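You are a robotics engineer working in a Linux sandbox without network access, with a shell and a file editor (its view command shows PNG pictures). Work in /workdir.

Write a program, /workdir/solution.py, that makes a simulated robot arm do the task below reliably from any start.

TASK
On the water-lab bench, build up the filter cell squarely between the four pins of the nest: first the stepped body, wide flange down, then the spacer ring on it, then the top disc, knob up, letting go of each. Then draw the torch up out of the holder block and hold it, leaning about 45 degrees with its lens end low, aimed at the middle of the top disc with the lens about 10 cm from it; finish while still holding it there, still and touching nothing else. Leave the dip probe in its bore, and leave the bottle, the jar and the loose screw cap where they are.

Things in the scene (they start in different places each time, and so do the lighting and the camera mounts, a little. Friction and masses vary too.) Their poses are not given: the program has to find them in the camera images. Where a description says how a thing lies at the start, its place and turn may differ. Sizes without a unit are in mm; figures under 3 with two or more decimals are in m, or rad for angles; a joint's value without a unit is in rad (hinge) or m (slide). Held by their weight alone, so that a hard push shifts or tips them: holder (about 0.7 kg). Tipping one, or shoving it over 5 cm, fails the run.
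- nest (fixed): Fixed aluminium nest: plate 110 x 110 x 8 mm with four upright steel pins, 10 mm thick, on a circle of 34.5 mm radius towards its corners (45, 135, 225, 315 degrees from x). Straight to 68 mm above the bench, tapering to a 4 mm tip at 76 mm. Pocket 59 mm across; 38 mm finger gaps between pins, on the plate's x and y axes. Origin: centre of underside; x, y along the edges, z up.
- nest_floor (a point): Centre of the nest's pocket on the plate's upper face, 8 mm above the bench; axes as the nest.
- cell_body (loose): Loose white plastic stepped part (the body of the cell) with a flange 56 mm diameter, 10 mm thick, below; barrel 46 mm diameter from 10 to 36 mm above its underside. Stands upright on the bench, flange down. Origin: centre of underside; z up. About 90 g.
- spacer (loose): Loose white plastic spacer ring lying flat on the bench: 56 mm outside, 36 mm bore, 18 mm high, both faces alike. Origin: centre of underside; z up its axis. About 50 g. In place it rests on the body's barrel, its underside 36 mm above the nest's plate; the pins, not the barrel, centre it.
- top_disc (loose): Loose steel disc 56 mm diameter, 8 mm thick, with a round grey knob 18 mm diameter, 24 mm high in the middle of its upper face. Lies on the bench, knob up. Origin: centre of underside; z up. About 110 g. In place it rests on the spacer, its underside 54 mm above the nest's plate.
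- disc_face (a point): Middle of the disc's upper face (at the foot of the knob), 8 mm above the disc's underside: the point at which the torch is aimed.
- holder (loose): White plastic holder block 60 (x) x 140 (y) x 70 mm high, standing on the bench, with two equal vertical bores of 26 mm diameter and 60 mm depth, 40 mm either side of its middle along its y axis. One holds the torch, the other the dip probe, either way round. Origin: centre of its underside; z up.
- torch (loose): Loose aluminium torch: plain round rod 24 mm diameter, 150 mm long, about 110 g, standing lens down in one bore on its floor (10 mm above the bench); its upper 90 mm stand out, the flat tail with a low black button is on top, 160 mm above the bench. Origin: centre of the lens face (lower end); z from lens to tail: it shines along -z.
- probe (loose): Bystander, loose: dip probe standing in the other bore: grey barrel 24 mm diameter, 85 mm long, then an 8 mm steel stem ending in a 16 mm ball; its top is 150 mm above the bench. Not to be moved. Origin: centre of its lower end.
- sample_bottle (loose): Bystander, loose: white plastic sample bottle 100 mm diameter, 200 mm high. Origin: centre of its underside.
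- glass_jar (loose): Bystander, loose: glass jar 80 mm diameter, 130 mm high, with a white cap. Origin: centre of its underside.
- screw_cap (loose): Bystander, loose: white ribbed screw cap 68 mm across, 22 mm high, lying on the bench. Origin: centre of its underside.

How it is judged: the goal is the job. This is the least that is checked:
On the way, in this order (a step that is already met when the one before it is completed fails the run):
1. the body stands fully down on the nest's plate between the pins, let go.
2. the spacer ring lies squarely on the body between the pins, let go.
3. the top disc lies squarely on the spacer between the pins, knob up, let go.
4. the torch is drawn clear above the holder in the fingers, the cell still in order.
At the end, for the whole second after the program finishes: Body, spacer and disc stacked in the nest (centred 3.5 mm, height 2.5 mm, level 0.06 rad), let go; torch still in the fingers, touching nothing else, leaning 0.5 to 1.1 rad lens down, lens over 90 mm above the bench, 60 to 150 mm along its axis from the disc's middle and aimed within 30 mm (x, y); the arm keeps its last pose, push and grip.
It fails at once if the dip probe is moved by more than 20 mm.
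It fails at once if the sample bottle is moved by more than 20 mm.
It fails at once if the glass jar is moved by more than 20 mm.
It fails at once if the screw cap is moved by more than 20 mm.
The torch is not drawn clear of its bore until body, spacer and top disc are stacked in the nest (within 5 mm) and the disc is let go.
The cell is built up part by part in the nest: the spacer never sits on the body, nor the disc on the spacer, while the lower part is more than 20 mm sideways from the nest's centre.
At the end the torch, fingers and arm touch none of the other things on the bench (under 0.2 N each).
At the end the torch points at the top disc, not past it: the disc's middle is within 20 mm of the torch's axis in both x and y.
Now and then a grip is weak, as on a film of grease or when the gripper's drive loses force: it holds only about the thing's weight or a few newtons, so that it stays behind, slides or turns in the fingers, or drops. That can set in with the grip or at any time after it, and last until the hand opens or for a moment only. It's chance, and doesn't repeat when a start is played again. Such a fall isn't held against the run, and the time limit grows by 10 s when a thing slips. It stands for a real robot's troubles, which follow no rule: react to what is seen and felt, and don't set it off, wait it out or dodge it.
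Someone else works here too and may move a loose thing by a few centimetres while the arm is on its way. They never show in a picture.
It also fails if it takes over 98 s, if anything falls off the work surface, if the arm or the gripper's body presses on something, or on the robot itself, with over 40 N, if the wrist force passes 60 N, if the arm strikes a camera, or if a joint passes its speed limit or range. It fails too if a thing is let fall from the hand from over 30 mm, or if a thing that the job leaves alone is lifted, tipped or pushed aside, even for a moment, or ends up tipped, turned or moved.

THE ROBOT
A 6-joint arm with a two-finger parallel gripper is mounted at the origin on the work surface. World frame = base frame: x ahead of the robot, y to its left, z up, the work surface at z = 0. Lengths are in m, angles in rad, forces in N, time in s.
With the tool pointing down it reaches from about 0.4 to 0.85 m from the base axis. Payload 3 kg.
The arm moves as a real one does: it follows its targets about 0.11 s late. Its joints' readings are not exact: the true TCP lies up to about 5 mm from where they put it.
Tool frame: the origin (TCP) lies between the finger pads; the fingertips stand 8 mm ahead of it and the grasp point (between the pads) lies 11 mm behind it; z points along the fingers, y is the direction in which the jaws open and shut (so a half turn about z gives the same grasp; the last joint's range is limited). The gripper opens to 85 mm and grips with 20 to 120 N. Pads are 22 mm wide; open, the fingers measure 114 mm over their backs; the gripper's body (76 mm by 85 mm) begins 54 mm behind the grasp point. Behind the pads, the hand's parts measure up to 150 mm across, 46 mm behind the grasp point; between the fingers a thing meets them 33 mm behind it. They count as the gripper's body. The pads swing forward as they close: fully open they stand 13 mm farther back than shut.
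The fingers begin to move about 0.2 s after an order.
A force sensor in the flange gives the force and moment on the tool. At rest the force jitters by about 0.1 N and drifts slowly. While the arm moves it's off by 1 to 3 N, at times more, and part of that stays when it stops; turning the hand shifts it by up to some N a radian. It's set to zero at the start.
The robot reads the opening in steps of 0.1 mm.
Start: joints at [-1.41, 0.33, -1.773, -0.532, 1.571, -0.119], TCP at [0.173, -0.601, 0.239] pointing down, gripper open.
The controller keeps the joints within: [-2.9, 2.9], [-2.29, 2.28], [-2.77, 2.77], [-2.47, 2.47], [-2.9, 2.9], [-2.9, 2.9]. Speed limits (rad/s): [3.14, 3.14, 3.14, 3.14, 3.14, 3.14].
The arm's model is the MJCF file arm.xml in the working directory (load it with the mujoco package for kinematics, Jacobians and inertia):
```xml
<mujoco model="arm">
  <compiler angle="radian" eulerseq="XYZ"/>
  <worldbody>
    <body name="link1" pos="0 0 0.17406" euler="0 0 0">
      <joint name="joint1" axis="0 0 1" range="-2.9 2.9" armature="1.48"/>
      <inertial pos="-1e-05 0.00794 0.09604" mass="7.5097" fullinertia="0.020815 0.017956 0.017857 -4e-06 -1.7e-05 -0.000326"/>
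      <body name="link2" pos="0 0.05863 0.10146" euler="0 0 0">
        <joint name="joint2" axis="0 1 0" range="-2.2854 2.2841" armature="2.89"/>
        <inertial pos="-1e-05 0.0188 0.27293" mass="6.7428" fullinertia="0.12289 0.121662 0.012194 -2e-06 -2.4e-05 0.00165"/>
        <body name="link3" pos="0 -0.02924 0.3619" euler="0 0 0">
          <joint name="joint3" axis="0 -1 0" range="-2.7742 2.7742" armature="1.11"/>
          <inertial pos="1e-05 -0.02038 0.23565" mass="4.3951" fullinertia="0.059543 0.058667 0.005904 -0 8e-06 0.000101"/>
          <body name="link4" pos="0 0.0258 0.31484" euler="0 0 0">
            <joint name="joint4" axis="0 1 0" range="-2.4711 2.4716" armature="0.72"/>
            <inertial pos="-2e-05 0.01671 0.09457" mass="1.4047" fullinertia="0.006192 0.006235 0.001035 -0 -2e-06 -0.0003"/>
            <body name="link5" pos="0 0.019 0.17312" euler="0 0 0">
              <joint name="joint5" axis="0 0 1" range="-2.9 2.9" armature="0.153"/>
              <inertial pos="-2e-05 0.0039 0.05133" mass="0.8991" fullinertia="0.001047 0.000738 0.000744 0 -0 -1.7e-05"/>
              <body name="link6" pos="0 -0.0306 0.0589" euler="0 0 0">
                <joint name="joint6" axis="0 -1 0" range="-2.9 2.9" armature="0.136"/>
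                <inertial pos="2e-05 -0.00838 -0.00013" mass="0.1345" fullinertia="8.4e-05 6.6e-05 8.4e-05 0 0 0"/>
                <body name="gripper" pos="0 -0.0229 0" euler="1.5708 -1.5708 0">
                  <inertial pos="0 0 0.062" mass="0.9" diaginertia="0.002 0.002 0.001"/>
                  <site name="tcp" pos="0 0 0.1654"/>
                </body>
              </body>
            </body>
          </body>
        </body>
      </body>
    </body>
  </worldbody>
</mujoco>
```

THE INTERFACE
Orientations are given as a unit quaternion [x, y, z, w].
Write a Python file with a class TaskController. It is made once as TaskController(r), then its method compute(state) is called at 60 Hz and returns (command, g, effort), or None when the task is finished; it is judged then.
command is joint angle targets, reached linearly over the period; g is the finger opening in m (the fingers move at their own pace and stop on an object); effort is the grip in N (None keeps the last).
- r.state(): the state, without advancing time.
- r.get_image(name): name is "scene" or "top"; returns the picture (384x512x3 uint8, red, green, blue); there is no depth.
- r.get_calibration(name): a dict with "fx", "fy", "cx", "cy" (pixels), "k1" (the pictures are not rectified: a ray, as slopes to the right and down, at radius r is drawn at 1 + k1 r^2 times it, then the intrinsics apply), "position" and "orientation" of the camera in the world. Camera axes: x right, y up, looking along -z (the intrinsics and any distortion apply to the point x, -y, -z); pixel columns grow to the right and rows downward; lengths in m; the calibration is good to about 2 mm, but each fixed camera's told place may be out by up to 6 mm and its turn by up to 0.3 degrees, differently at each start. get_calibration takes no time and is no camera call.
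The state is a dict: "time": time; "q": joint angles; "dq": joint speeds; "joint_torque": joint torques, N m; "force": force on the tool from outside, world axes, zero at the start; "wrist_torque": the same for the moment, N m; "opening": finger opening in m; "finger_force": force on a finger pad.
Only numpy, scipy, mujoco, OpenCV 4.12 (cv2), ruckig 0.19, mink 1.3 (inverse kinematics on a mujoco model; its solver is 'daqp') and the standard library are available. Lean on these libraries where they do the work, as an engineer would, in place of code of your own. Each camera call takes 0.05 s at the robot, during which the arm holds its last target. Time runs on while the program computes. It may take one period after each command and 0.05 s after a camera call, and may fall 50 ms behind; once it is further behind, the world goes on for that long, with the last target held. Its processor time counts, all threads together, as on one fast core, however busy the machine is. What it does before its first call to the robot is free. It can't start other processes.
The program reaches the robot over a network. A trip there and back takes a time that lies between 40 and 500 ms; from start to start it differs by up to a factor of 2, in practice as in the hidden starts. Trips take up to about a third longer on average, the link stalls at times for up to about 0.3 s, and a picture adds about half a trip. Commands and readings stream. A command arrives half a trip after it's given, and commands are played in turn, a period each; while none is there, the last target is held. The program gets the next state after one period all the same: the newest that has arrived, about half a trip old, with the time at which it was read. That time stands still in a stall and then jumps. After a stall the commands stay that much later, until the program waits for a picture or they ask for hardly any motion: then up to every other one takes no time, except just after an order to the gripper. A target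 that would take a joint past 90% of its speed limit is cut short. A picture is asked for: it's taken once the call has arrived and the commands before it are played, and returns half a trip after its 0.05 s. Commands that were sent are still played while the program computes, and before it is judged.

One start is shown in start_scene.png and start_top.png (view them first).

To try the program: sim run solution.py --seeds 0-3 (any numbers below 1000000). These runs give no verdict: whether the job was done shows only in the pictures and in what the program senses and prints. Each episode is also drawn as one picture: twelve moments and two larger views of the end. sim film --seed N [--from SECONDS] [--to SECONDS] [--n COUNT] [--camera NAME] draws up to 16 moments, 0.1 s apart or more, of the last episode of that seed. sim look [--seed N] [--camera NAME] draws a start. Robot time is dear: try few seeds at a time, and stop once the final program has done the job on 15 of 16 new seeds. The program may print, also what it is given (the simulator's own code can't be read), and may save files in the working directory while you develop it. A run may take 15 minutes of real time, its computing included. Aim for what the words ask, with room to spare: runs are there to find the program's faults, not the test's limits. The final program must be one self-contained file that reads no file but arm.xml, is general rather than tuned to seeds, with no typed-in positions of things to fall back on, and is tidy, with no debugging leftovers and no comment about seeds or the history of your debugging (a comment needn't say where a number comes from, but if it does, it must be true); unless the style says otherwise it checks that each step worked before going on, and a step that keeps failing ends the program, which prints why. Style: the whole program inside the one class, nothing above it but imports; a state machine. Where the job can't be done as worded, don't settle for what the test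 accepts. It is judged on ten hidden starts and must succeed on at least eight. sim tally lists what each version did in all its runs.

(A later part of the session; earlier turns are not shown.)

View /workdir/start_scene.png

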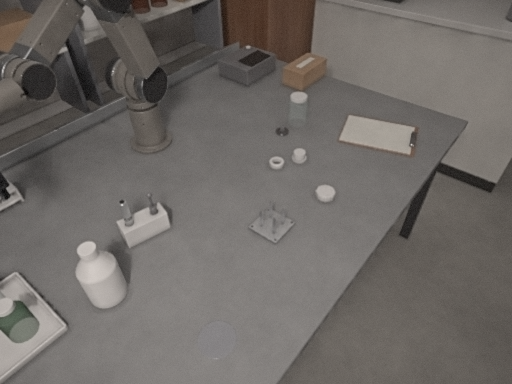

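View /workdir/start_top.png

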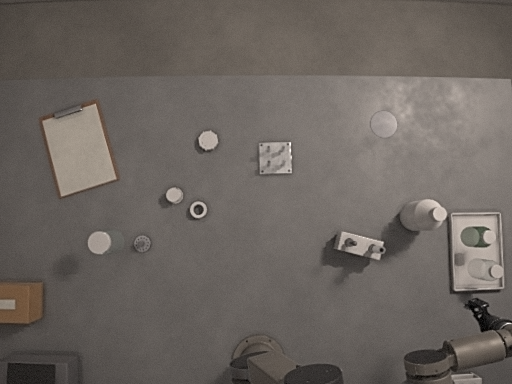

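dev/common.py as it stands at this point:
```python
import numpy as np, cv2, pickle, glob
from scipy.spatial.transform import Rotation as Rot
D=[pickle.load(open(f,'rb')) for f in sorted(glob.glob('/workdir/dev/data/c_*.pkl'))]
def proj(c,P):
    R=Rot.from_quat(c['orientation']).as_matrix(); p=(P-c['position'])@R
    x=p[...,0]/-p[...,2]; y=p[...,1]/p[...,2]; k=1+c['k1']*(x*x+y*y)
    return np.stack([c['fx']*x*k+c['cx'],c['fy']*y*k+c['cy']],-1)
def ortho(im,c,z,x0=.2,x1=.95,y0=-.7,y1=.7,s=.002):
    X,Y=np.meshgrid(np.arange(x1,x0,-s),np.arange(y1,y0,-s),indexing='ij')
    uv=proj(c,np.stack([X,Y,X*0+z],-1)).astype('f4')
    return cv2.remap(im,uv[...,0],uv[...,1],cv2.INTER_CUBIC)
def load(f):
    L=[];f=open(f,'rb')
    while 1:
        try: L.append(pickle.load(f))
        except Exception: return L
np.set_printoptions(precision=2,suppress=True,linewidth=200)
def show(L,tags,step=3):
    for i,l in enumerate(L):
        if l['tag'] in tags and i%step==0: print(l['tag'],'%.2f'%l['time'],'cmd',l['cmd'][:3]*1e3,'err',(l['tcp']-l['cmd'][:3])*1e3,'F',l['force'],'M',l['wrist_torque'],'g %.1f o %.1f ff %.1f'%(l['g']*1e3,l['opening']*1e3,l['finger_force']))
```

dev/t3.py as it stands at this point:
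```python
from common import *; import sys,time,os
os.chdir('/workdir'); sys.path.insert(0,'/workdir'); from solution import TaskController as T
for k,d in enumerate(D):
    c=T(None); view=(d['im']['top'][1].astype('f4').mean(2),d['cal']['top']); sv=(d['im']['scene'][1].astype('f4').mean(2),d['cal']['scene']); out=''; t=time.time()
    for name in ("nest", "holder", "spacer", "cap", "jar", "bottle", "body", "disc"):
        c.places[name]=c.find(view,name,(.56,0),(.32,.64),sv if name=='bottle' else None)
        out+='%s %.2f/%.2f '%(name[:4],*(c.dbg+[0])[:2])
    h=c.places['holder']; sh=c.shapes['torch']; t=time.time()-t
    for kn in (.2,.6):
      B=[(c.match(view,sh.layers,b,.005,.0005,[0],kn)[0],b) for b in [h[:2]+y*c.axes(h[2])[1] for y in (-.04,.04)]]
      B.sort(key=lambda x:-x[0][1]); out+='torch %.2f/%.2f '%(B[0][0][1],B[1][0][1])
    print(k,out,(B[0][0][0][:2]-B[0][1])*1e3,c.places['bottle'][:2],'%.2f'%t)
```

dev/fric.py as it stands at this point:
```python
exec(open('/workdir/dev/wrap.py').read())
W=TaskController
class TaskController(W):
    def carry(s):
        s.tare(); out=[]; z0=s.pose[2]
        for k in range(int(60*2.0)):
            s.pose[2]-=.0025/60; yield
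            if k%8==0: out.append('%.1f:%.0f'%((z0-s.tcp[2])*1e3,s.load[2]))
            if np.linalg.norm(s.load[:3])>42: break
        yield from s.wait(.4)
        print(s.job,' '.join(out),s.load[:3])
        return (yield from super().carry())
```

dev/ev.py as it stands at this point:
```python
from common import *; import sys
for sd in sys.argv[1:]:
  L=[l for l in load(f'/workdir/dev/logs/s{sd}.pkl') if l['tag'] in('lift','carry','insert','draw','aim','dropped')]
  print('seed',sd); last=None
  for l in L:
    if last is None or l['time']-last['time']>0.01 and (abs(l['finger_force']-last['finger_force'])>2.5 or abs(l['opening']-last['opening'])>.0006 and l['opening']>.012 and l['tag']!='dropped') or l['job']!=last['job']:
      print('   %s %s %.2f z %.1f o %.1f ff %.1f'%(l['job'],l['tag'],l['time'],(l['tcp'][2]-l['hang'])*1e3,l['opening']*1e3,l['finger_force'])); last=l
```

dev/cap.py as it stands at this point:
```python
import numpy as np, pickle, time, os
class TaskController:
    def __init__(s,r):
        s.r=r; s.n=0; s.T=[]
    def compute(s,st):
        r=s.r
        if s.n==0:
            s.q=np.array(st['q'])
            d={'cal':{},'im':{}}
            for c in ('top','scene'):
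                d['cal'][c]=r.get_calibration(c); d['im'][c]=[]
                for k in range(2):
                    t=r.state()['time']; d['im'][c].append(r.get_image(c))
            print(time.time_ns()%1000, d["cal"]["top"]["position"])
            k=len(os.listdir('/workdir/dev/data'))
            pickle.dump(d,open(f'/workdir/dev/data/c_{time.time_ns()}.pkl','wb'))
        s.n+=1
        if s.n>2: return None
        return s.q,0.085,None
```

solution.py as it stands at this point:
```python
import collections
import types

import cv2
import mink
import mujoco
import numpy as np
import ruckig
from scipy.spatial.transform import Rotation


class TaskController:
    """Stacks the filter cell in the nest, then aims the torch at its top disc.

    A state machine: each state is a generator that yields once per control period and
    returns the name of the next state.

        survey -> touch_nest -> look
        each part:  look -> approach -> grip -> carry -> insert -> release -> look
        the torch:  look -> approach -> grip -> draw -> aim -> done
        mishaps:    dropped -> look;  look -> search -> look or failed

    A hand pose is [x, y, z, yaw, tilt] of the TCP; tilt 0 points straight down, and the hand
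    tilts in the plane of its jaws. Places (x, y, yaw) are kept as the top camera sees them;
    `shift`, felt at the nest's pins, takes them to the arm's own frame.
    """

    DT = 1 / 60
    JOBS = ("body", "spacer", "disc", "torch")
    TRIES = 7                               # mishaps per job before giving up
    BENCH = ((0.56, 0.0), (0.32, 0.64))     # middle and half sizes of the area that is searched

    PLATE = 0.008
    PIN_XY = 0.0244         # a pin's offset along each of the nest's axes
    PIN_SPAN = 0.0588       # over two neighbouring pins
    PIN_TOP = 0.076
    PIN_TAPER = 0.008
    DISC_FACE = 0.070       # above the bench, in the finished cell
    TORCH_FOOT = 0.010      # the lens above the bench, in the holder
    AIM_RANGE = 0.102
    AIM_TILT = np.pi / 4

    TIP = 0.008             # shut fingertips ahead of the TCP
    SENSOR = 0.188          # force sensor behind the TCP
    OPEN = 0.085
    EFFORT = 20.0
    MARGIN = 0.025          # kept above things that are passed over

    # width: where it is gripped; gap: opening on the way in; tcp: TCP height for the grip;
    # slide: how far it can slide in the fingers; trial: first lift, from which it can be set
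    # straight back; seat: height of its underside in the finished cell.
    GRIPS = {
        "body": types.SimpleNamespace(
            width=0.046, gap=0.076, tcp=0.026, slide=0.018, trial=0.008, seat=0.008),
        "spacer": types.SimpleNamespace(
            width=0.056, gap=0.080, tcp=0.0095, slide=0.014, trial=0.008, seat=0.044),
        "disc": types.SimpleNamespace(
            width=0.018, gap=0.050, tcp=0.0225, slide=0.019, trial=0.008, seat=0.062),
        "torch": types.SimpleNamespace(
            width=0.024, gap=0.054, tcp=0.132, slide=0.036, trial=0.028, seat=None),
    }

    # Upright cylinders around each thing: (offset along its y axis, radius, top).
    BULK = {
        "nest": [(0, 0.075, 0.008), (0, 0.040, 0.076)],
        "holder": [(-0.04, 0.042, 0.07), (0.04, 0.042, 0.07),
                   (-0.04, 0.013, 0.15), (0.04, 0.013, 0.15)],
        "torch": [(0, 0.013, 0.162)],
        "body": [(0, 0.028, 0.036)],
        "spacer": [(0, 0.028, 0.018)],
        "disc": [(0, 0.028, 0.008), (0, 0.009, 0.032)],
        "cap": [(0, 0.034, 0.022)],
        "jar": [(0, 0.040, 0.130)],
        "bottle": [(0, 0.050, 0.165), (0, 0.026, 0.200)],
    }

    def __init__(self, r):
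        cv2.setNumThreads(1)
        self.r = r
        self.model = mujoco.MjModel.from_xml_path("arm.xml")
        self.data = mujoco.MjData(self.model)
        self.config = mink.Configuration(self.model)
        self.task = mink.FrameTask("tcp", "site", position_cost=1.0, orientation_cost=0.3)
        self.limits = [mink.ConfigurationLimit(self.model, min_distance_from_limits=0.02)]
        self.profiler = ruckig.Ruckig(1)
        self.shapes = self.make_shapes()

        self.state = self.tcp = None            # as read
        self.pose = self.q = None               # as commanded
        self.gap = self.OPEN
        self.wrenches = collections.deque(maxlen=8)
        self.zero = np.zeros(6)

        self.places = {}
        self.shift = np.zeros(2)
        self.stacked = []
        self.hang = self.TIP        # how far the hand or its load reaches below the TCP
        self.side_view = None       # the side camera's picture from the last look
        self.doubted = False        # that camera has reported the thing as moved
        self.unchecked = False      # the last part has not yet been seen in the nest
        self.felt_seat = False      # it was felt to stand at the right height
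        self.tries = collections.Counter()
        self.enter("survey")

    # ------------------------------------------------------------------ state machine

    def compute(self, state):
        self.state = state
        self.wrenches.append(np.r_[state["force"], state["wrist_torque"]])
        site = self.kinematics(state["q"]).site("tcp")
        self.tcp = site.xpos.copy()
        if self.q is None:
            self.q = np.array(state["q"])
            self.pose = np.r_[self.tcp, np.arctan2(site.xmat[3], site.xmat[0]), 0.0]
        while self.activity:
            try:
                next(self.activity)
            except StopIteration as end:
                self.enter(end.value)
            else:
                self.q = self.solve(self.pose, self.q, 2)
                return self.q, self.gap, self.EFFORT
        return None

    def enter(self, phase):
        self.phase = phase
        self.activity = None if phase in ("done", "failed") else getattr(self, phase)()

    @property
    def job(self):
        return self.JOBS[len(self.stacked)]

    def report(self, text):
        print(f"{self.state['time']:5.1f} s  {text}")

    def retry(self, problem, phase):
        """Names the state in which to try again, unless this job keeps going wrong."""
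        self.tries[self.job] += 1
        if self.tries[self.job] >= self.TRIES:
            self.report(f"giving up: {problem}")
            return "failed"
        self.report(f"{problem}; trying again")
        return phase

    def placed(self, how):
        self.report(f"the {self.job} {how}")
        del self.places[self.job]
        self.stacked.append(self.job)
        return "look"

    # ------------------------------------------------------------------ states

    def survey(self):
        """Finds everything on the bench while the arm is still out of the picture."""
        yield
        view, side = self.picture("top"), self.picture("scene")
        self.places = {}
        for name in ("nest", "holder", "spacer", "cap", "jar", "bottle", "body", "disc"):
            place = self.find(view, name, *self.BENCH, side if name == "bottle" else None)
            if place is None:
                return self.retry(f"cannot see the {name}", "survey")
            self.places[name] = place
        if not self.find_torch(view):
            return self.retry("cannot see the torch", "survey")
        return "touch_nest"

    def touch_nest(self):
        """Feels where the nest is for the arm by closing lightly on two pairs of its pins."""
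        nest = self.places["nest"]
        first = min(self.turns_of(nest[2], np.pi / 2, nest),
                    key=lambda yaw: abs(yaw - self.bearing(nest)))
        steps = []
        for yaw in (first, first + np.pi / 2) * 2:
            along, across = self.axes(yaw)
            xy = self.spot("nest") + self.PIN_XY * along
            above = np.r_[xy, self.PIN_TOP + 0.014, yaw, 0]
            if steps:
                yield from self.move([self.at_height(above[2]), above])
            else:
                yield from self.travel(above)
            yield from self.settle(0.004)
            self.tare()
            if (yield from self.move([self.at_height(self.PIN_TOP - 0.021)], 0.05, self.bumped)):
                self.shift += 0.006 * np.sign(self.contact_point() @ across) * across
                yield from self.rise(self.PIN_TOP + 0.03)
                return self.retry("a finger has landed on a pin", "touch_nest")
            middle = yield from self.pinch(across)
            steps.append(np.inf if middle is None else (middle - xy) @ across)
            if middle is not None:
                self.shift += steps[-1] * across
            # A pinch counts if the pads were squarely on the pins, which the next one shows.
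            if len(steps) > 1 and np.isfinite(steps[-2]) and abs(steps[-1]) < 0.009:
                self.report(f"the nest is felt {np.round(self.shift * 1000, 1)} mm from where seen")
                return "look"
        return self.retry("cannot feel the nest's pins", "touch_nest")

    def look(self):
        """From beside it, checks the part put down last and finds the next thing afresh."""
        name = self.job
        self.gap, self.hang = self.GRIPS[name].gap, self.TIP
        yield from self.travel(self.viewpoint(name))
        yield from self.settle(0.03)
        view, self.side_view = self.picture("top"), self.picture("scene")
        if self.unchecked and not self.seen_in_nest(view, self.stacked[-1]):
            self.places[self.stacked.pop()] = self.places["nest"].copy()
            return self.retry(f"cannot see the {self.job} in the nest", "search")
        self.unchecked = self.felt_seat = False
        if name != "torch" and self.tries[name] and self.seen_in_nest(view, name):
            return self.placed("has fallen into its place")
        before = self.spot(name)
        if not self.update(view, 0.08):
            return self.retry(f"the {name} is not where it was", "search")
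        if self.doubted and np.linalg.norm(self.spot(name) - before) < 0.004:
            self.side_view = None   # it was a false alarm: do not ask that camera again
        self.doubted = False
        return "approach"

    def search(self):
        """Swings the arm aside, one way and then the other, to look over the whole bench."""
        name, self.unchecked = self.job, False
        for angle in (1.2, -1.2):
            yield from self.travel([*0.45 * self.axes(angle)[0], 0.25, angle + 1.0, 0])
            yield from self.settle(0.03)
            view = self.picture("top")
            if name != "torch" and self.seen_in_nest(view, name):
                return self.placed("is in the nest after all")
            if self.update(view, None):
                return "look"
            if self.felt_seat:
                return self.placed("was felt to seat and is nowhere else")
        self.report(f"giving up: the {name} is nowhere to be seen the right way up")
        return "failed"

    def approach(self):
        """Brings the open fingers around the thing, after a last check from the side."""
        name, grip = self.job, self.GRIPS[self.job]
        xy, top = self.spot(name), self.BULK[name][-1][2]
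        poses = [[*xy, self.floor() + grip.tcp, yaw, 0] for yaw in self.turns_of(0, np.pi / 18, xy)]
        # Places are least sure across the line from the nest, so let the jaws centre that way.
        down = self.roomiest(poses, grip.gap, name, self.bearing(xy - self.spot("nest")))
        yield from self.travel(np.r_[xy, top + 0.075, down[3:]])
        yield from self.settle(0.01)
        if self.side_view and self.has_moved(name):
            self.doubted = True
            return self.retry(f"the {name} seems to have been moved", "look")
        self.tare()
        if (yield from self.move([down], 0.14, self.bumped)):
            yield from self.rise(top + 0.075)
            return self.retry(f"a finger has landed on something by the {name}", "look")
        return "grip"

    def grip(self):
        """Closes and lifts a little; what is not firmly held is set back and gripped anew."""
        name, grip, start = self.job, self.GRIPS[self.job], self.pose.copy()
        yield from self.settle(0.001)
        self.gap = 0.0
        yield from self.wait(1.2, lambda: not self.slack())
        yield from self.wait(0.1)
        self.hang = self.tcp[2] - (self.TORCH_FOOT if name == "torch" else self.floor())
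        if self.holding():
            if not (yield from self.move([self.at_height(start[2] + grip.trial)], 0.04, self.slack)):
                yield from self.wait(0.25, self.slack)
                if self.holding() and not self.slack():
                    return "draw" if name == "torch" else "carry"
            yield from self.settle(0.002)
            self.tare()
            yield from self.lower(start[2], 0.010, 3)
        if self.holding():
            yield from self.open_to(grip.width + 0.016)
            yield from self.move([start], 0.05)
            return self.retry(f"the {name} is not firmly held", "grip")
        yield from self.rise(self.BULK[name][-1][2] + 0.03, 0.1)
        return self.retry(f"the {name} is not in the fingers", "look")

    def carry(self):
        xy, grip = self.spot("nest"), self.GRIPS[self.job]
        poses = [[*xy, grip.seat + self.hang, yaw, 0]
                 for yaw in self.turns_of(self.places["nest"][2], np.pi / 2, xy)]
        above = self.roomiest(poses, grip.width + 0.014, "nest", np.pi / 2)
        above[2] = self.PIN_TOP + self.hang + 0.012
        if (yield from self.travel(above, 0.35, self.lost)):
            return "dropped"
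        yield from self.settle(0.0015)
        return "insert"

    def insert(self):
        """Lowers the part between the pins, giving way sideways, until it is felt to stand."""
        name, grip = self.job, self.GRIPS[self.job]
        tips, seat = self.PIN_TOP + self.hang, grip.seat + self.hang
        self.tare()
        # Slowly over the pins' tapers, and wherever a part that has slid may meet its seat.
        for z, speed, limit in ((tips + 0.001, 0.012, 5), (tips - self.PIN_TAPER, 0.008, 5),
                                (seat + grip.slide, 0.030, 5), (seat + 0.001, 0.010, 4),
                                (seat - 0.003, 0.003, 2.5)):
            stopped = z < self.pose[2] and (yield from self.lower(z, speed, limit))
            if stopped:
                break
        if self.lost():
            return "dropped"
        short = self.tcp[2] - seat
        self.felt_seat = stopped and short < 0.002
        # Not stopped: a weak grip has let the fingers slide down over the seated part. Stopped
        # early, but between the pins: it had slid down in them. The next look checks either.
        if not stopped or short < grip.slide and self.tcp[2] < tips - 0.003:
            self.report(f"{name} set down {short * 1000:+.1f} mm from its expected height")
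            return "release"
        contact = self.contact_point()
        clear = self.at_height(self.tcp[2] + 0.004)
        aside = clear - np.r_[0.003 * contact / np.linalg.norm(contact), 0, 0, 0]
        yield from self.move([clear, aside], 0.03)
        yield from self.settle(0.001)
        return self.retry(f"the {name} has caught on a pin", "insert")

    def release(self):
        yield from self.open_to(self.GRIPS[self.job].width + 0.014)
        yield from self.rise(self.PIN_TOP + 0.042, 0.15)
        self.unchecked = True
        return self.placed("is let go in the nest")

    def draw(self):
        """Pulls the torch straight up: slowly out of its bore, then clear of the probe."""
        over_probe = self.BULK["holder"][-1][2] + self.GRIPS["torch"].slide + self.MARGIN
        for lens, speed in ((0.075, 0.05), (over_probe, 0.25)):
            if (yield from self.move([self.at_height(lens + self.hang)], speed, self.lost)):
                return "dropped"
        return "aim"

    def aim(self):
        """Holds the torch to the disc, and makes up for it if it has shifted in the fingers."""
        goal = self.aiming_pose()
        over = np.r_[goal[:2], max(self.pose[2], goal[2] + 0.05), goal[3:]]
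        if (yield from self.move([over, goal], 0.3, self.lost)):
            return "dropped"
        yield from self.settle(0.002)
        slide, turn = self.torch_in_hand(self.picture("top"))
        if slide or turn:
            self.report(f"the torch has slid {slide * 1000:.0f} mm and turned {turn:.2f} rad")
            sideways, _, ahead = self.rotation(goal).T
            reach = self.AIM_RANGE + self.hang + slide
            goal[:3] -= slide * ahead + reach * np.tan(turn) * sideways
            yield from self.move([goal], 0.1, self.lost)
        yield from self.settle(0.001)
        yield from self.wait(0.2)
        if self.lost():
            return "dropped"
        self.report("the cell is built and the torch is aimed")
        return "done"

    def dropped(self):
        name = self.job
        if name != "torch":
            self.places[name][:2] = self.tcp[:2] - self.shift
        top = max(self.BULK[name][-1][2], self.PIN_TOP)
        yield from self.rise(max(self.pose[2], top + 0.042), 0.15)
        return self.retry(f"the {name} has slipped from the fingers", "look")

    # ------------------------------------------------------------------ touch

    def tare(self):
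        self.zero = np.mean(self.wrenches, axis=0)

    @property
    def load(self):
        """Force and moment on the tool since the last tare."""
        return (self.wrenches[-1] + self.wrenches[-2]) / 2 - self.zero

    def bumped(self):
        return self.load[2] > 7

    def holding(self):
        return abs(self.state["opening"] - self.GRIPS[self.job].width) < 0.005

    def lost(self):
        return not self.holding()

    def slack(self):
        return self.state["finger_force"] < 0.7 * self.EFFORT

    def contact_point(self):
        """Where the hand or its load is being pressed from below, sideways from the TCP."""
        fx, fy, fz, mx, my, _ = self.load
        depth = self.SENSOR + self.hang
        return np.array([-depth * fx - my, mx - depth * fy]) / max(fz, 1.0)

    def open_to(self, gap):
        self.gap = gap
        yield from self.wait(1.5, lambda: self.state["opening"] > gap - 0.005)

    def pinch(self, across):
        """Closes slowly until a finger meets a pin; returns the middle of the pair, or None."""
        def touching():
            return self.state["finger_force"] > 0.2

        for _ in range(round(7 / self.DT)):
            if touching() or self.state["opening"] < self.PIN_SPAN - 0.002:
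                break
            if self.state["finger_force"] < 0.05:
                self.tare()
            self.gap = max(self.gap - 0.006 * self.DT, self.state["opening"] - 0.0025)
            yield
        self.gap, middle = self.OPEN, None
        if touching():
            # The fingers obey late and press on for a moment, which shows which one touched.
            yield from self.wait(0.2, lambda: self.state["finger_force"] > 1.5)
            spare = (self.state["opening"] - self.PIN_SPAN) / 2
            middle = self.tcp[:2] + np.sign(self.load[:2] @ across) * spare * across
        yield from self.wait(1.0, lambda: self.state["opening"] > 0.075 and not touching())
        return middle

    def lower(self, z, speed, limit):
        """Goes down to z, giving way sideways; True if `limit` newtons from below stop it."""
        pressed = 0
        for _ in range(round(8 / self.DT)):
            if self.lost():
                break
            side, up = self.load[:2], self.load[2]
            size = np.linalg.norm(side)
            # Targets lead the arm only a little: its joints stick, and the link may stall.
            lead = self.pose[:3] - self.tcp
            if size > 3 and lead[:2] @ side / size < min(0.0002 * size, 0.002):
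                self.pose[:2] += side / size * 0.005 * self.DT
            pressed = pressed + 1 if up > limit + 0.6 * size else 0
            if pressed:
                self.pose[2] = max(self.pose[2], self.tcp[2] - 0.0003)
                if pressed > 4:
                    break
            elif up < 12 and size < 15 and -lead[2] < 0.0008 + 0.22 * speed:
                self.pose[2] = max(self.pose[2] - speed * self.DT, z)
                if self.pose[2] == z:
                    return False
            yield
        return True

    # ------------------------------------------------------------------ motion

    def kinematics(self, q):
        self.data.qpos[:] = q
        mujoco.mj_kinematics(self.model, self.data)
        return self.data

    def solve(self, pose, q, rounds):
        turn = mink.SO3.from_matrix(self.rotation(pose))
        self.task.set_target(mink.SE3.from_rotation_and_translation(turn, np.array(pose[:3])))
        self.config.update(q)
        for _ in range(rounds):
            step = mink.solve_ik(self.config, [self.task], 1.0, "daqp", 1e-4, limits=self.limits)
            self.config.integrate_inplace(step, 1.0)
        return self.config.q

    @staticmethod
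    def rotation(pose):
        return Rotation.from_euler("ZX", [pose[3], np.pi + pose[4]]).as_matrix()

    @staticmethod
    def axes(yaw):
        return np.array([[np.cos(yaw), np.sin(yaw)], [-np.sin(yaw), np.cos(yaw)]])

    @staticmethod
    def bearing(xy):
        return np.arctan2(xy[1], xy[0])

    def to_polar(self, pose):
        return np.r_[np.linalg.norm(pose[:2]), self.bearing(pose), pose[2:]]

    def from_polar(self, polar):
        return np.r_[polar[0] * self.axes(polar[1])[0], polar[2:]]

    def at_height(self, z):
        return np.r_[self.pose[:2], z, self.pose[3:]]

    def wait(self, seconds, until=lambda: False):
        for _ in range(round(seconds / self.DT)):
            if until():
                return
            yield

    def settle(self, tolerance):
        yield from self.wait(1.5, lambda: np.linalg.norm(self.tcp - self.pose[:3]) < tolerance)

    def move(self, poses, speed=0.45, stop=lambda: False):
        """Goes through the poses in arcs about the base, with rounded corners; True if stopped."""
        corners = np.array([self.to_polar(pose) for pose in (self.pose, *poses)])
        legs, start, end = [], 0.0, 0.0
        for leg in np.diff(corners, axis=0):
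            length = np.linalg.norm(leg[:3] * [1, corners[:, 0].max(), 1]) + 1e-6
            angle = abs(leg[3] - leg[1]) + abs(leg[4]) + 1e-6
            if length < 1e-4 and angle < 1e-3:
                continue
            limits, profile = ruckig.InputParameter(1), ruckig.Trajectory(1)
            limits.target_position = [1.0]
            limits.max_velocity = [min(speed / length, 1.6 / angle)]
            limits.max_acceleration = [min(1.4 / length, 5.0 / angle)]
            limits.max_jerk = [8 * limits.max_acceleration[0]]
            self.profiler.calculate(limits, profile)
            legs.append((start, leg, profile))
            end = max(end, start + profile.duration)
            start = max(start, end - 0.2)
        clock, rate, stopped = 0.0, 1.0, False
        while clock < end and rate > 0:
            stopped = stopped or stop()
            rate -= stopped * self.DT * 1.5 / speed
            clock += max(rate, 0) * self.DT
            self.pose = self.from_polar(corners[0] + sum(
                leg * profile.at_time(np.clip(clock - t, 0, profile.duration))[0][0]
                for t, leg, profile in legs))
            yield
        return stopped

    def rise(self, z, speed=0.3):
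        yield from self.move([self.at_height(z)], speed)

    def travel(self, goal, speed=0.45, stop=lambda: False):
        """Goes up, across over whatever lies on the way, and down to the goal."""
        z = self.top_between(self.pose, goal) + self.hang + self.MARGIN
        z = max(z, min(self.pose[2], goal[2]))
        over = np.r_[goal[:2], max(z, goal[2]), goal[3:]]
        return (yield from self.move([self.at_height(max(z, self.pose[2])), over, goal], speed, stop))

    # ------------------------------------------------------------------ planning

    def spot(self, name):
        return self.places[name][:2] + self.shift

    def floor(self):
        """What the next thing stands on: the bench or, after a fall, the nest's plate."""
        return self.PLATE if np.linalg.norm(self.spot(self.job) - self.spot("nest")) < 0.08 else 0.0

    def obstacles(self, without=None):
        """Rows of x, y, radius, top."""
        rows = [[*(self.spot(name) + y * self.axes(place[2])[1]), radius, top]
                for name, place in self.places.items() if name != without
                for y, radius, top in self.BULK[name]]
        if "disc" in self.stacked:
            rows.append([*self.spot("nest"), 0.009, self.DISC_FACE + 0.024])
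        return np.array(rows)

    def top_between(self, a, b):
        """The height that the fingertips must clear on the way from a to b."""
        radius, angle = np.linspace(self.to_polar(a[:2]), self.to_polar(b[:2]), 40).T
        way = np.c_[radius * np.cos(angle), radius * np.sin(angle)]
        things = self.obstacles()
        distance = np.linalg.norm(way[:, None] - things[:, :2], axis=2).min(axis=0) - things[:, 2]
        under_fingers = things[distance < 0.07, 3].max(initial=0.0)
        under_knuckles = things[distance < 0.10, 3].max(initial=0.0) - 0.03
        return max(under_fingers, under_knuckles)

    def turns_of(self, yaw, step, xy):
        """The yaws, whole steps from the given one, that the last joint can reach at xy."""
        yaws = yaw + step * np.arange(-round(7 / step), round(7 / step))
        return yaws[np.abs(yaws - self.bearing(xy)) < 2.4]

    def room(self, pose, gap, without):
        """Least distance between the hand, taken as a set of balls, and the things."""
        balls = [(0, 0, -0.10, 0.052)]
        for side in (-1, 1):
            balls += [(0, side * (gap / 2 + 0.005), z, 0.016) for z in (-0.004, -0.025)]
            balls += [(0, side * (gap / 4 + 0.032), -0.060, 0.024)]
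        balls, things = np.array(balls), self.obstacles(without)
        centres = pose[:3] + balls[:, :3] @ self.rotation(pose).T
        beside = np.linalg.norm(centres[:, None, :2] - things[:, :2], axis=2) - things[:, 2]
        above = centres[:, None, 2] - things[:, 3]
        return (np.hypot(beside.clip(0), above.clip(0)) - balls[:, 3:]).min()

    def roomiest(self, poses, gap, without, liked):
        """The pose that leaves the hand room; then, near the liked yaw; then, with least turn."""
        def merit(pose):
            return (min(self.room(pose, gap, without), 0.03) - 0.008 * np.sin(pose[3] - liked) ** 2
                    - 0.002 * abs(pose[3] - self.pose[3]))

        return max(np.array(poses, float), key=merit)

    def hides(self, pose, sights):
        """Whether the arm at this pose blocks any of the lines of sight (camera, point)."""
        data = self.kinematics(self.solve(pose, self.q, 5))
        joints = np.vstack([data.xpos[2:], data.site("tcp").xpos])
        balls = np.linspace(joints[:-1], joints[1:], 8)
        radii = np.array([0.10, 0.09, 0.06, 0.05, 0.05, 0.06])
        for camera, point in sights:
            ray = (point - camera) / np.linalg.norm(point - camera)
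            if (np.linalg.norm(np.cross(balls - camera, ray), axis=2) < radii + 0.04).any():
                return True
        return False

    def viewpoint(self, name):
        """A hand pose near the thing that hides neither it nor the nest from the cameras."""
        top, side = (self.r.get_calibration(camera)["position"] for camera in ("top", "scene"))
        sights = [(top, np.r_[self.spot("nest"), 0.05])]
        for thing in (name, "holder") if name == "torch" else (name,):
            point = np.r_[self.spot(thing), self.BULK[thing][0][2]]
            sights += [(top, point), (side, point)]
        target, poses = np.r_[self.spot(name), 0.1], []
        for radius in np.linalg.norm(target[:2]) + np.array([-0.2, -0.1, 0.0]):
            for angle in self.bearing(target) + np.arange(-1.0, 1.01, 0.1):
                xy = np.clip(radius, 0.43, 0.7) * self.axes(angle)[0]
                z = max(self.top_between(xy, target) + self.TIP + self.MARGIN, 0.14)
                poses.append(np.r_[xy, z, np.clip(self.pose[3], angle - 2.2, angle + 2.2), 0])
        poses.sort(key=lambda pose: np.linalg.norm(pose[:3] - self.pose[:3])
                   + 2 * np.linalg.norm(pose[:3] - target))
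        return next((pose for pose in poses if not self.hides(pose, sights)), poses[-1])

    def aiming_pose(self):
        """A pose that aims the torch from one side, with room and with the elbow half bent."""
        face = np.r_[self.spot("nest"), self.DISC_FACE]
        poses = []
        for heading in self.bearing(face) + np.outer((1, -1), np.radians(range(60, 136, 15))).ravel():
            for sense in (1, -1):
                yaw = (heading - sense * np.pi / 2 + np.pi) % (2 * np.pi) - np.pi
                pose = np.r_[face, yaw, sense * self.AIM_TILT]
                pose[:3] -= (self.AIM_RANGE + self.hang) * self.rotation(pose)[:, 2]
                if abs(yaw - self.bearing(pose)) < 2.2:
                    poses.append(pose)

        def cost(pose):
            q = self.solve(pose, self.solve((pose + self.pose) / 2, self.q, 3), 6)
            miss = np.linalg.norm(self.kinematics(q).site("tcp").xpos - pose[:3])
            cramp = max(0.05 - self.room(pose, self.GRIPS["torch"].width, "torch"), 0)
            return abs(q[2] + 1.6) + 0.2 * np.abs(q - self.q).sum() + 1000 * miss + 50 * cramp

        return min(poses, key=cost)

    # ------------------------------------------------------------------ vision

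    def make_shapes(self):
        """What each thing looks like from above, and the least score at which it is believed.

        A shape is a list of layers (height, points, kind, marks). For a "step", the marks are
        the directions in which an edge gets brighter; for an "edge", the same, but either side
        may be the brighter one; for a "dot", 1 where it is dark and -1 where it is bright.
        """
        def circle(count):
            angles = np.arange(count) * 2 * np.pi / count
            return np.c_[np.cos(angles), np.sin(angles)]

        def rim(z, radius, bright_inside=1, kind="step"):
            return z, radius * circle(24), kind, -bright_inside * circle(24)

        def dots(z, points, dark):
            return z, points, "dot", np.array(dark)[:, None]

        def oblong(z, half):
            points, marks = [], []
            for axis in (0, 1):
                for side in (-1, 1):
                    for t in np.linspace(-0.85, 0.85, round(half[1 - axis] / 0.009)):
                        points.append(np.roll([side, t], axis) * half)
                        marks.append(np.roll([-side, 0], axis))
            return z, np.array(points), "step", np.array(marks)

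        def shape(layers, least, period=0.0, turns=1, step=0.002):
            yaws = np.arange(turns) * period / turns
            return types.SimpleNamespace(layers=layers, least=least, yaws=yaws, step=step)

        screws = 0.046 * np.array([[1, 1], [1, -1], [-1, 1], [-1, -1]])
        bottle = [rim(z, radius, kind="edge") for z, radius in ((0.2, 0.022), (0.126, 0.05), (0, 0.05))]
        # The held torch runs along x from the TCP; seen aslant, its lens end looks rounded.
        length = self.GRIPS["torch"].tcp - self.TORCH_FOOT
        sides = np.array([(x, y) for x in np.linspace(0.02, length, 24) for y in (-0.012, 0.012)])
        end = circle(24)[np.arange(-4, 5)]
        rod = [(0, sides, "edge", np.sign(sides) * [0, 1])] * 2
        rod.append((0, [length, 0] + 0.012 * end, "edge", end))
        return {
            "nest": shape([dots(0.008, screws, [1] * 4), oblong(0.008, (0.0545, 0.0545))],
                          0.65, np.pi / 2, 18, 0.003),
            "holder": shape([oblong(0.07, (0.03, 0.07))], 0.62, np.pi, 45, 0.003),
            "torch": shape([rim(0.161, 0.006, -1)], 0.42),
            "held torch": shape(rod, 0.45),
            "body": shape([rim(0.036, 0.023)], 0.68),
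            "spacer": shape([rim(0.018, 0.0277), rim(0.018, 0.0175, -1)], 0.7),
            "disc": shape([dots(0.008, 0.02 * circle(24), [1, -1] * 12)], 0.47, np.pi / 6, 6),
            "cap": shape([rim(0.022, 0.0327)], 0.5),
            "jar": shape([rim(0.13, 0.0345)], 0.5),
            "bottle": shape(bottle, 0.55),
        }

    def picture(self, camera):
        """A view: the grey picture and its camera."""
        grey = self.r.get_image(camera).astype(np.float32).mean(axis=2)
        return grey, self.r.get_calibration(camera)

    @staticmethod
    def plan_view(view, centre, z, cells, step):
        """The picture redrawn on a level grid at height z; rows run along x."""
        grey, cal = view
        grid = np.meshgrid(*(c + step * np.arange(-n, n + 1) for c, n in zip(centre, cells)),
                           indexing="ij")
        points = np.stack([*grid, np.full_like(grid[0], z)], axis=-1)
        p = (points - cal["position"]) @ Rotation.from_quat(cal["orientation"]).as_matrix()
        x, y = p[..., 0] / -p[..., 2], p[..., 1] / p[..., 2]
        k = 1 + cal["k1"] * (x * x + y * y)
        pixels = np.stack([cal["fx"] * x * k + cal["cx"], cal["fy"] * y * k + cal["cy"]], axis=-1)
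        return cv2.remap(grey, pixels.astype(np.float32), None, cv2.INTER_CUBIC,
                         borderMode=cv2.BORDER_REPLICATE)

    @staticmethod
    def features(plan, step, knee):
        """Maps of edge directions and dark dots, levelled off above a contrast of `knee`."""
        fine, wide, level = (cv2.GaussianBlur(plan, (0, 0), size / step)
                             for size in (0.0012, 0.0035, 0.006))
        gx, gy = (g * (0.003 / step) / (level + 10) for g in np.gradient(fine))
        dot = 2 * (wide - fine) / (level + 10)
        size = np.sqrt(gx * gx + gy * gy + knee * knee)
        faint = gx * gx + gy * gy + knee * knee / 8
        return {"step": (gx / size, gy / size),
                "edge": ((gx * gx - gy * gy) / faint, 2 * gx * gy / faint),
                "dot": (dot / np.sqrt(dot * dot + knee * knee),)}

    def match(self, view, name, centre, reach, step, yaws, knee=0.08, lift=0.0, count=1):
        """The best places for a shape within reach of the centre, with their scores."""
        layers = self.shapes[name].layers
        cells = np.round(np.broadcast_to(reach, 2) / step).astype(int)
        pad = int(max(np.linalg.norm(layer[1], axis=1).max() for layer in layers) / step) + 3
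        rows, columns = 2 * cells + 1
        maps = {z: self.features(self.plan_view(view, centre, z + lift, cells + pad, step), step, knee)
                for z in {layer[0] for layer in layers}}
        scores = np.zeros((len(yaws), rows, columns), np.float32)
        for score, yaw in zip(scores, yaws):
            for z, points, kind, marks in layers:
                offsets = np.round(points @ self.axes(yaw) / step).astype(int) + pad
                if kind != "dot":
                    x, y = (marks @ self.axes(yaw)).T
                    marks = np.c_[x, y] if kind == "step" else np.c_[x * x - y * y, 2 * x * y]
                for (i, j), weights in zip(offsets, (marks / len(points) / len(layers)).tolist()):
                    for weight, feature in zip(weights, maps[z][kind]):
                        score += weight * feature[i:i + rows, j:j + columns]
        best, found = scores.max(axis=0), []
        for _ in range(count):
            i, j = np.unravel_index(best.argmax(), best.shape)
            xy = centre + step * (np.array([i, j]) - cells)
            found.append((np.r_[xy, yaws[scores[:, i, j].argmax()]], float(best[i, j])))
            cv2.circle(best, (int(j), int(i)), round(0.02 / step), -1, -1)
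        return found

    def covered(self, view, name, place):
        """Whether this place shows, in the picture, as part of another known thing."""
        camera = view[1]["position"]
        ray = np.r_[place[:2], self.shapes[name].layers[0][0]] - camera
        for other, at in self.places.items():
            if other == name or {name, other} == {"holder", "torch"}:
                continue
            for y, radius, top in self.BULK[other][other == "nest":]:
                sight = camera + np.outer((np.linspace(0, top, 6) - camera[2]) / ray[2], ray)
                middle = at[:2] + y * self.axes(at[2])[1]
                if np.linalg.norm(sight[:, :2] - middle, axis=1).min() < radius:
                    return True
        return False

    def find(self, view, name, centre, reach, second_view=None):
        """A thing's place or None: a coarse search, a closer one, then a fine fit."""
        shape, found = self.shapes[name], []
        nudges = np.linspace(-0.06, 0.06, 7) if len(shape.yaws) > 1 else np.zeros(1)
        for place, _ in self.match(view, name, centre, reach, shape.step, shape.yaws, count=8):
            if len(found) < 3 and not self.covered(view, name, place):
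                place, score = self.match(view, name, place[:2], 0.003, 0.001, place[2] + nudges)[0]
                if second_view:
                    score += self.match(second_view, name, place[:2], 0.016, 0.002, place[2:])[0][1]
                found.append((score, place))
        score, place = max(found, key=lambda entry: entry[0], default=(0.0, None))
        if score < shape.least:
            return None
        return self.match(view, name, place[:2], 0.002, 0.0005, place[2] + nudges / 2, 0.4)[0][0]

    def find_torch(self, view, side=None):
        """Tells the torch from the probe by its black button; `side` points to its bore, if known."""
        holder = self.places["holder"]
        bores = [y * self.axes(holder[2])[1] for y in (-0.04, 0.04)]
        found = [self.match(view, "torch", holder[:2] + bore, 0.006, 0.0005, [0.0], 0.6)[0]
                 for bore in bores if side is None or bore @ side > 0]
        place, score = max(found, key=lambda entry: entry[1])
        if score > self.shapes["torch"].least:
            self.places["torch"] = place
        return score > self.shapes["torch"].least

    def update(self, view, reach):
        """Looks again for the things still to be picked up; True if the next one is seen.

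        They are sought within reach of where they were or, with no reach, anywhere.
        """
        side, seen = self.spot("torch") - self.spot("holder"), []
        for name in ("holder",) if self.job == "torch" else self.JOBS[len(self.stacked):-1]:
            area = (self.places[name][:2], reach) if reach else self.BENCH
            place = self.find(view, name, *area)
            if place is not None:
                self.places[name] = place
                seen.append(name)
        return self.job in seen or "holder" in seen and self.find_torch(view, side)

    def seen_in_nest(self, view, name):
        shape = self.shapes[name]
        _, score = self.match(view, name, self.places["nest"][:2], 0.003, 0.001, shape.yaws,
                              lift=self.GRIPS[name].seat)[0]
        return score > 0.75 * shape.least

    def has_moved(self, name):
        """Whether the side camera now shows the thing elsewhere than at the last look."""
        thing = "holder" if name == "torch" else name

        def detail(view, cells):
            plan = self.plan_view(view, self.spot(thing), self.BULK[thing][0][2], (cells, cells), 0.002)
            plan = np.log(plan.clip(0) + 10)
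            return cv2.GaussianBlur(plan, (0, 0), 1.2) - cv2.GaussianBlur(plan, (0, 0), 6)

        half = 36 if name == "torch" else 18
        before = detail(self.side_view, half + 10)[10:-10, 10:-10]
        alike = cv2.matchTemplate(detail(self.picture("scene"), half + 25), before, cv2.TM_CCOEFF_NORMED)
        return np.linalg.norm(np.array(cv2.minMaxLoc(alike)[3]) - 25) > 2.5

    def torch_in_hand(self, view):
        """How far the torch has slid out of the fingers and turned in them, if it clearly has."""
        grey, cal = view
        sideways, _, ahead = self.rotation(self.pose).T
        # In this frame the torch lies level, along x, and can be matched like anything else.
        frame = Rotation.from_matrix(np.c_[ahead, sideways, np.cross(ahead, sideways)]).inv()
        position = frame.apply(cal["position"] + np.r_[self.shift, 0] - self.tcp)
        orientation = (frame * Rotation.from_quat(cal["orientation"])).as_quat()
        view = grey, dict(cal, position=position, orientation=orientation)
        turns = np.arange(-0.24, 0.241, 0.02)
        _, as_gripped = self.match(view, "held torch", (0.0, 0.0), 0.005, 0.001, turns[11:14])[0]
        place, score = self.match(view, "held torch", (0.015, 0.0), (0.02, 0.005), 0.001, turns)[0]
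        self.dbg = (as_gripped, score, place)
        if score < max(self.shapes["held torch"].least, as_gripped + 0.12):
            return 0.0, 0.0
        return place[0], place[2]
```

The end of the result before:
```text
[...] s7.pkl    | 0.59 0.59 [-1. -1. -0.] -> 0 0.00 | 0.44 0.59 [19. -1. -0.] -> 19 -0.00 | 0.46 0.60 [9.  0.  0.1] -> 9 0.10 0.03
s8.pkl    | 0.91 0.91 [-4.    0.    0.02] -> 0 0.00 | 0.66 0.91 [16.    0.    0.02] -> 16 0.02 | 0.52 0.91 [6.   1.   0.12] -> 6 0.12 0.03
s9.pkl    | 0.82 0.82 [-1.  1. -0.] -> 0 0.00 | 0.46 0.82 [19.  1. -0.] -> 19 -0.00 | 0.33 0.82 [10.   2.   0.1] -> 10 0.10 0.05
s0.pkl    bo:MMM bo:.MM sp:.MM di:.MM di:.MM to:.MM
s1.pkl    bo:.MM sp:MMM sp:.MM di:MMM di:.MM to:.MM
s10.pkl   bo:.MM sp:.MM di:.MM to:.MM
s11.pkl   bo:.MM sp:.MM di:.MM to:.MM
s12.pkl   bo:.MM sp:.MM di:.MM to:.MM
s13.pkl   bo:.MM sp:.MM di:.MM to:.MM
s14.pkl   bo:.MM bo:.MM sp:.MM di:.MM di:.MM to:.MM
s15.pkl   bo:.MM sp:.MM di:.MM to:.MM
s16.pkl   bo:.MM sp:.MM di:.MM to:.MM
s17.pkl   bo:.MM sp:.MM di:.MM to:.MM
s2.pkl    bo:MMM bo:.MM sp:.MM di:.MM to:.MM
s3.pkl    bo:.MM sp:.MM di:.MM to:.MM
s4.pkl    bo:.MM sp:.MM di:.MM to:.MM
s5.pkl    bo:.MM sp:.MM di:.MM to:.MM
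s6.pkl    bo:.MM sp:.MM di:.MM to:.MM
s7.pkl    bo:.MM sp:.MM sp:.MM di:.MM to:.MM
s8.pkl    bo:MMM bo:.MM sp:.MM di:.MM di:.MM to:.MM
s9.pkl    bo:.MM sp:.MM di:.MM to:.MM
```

```bash
cd /workdir; python - <<'E'
s=open('solution.py').read()
def rep(a,b):
    global s
    assert a in s,a
    s=s.replace(a,b)
rep('''            for y, radius, top in self.BULK[other][other == "nest":]:
''','''            # Of the nest only the pins count: a part may have fallen onto its plate.
            for y, radius, top in self.BULK[other][1:] if other == "nest" else self.BULK[other]:
''')
rep('''        slide, turn = self.torch_in_hand(self.picture("top"))
        if slide or turn:
            self.report(f"the torch has slid {slide * 1000:.0f} mm and turned {turn:.2f} rad")
            sideways, _, ahead = self.rotation(goal).T
            reach = self.AIM_RANGE + self.hang + slide
            goal[:3] -= slide * ahead + reach * np.tan(turn) * sideways
''','''        slide, miss = self.torch_error(self.picture("top"))
        if slide or miss:
            self.report(f"the torch has slid {slide * 1000:.0f} mm and points {miss * 1000:.0f} mm aside")
            sideways, _, ahead = self.rotation(goal).T
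            goal[:3] -= slide * ahead + miss * sideways
''')
rep('''    def torch_in_hand(self, view):
        """How far the torch has slid out of the fingers and turned in them, if it clearly has."""''','''    def torch_error(self, view):
        """How far the torch has slid out and points beside the disc, if it has clearly shifted."""''')
rep("        self.dbg = (as_gripped, score, place)\n","")
rep("        return place[0], place[2]\n","        return place[0], place[1] + (self.hang + self.AIM_RANGE) * np.tan(place[2])\n")
open('solution.py','w').write(s)
w=open('dev/wrap.py').read()
w=w[:w.index("    def has_moved")]+w[w.index("    def report"):]
open('dev/wrap.py','w').write(w)
E
sed -i "s/('lift','carry'/('grip','carry'/" dev/ev.py
sed -i 's/for k in range(2)/for k in range(1)/' dev/cap.py; sim run dev/cap.py --seeds 100-135 | tail -1
cat > dev/t3.py <<'E'
from common import *; import sys,time,os
os.chdir('/workdir'); sys.path.insert(0,'/workdir')
src=open('solution.py').read().replace("        score, place = max(found, key=lambda entry: entry[0]","        self.dbg=sorted([f[0] for f in found])[::-1]+[0,0]\n        score, place = max(found, key=lambda entry: entry[0]").replace("        place, score = max(found, key=lambda entry: entry[1])","        self.dbg=sorted([f[1] for f in found])[::-1]\n        place, score = max(found, key=lambda entry: entry[1])")
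exec(src); T=TaskController
names=("nest", "holder", "spacer", "cap", "jar", "bottle", "body", "disc"); S=[]; PL=[]
for k,d in enumerate(D):
    c=T(None); view=(d['im']['top'][0].astype('f4').mean(2),d['cal']['top']); sv=(d['im']['scene'][0].astype('f4').mean(2),d['cal']['scene']); row=[]
    for name in names:
        p=c.find(view,name,*c.BENCH,sv if name=='bottle' else None); row.append(c.dbg[:2])
        if p is None: print('MISS',k,name,c.dbg)
        else: c.places[name]=p
    c.find_torch(view); row.append(c.dbg); S.append(row); PL.append(c.places)
S=np.array(S); pickle.dump(PL,open('/tmp/PL.pkl','wb'))
for i,n in enumerate(names+('torch',)):
    P=np.array([p[n] for p in PL if n in p])
    print(n,'lowest',np.sort(S[:,i,0])[:3],S[:,i,0].argmin(),'highest false',S[:,i,1].max().round(2),'least gap',(S[:,i,0]-S[:,i,1]).min().round(2),'x',P[:,0].min().round(2),P[:,0].max().round(2),'y',P[:,1].min().round(2),P[:,1].max().round(2))
E
cd dev; python t3.py
```

```text
36 run
nest lowest [0.89 0.91 0.92] 57 highest false 0.56 least gap 0.36 x 0.42 0.7 y -0.18 0.09
holder lowest [0.76 0.81 0.84] 1 highest false 0.75 least gap 0.14 x 0.4 0.68 y -0.42 -0.15
spacer lowest [0.97 0.97 0.97] 44 highest false 0.67 least gap 0.3 x 0.36 0.7 y 0.03 0.41
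cap lowest [0.92 0.92 0.92] 36 highest false 0.49 least gap 0.45 x 0.71 0.83 y 0.02 0.21
jar lowest [0.85 0.88 0.89] 48 highest false 0.51 least gap 0.34 x 0.3 0.46 y 0.45 0.57
bottle lowest [0.9  1.04 1.08] 6 highest false 0.67 least gap 0.49 x 0.35 0.5 y -0.57 -0.45
body lowest [0.81 0.83 0.87] 36 highest false 0.57 least gap 0.33 x 0.35 0.69 y 0.03 0.41
disc lowest [0.61 0.61 0.62] 6 highest false 0.55 least gap 0.23 x 0.33 0.65 y 0.02 0.42
torch lowest [0.45 0.57 0.57] 25 highest false 0.5 least gap 0.26 x 0.4 0.67 y -0.46 -0.11
```

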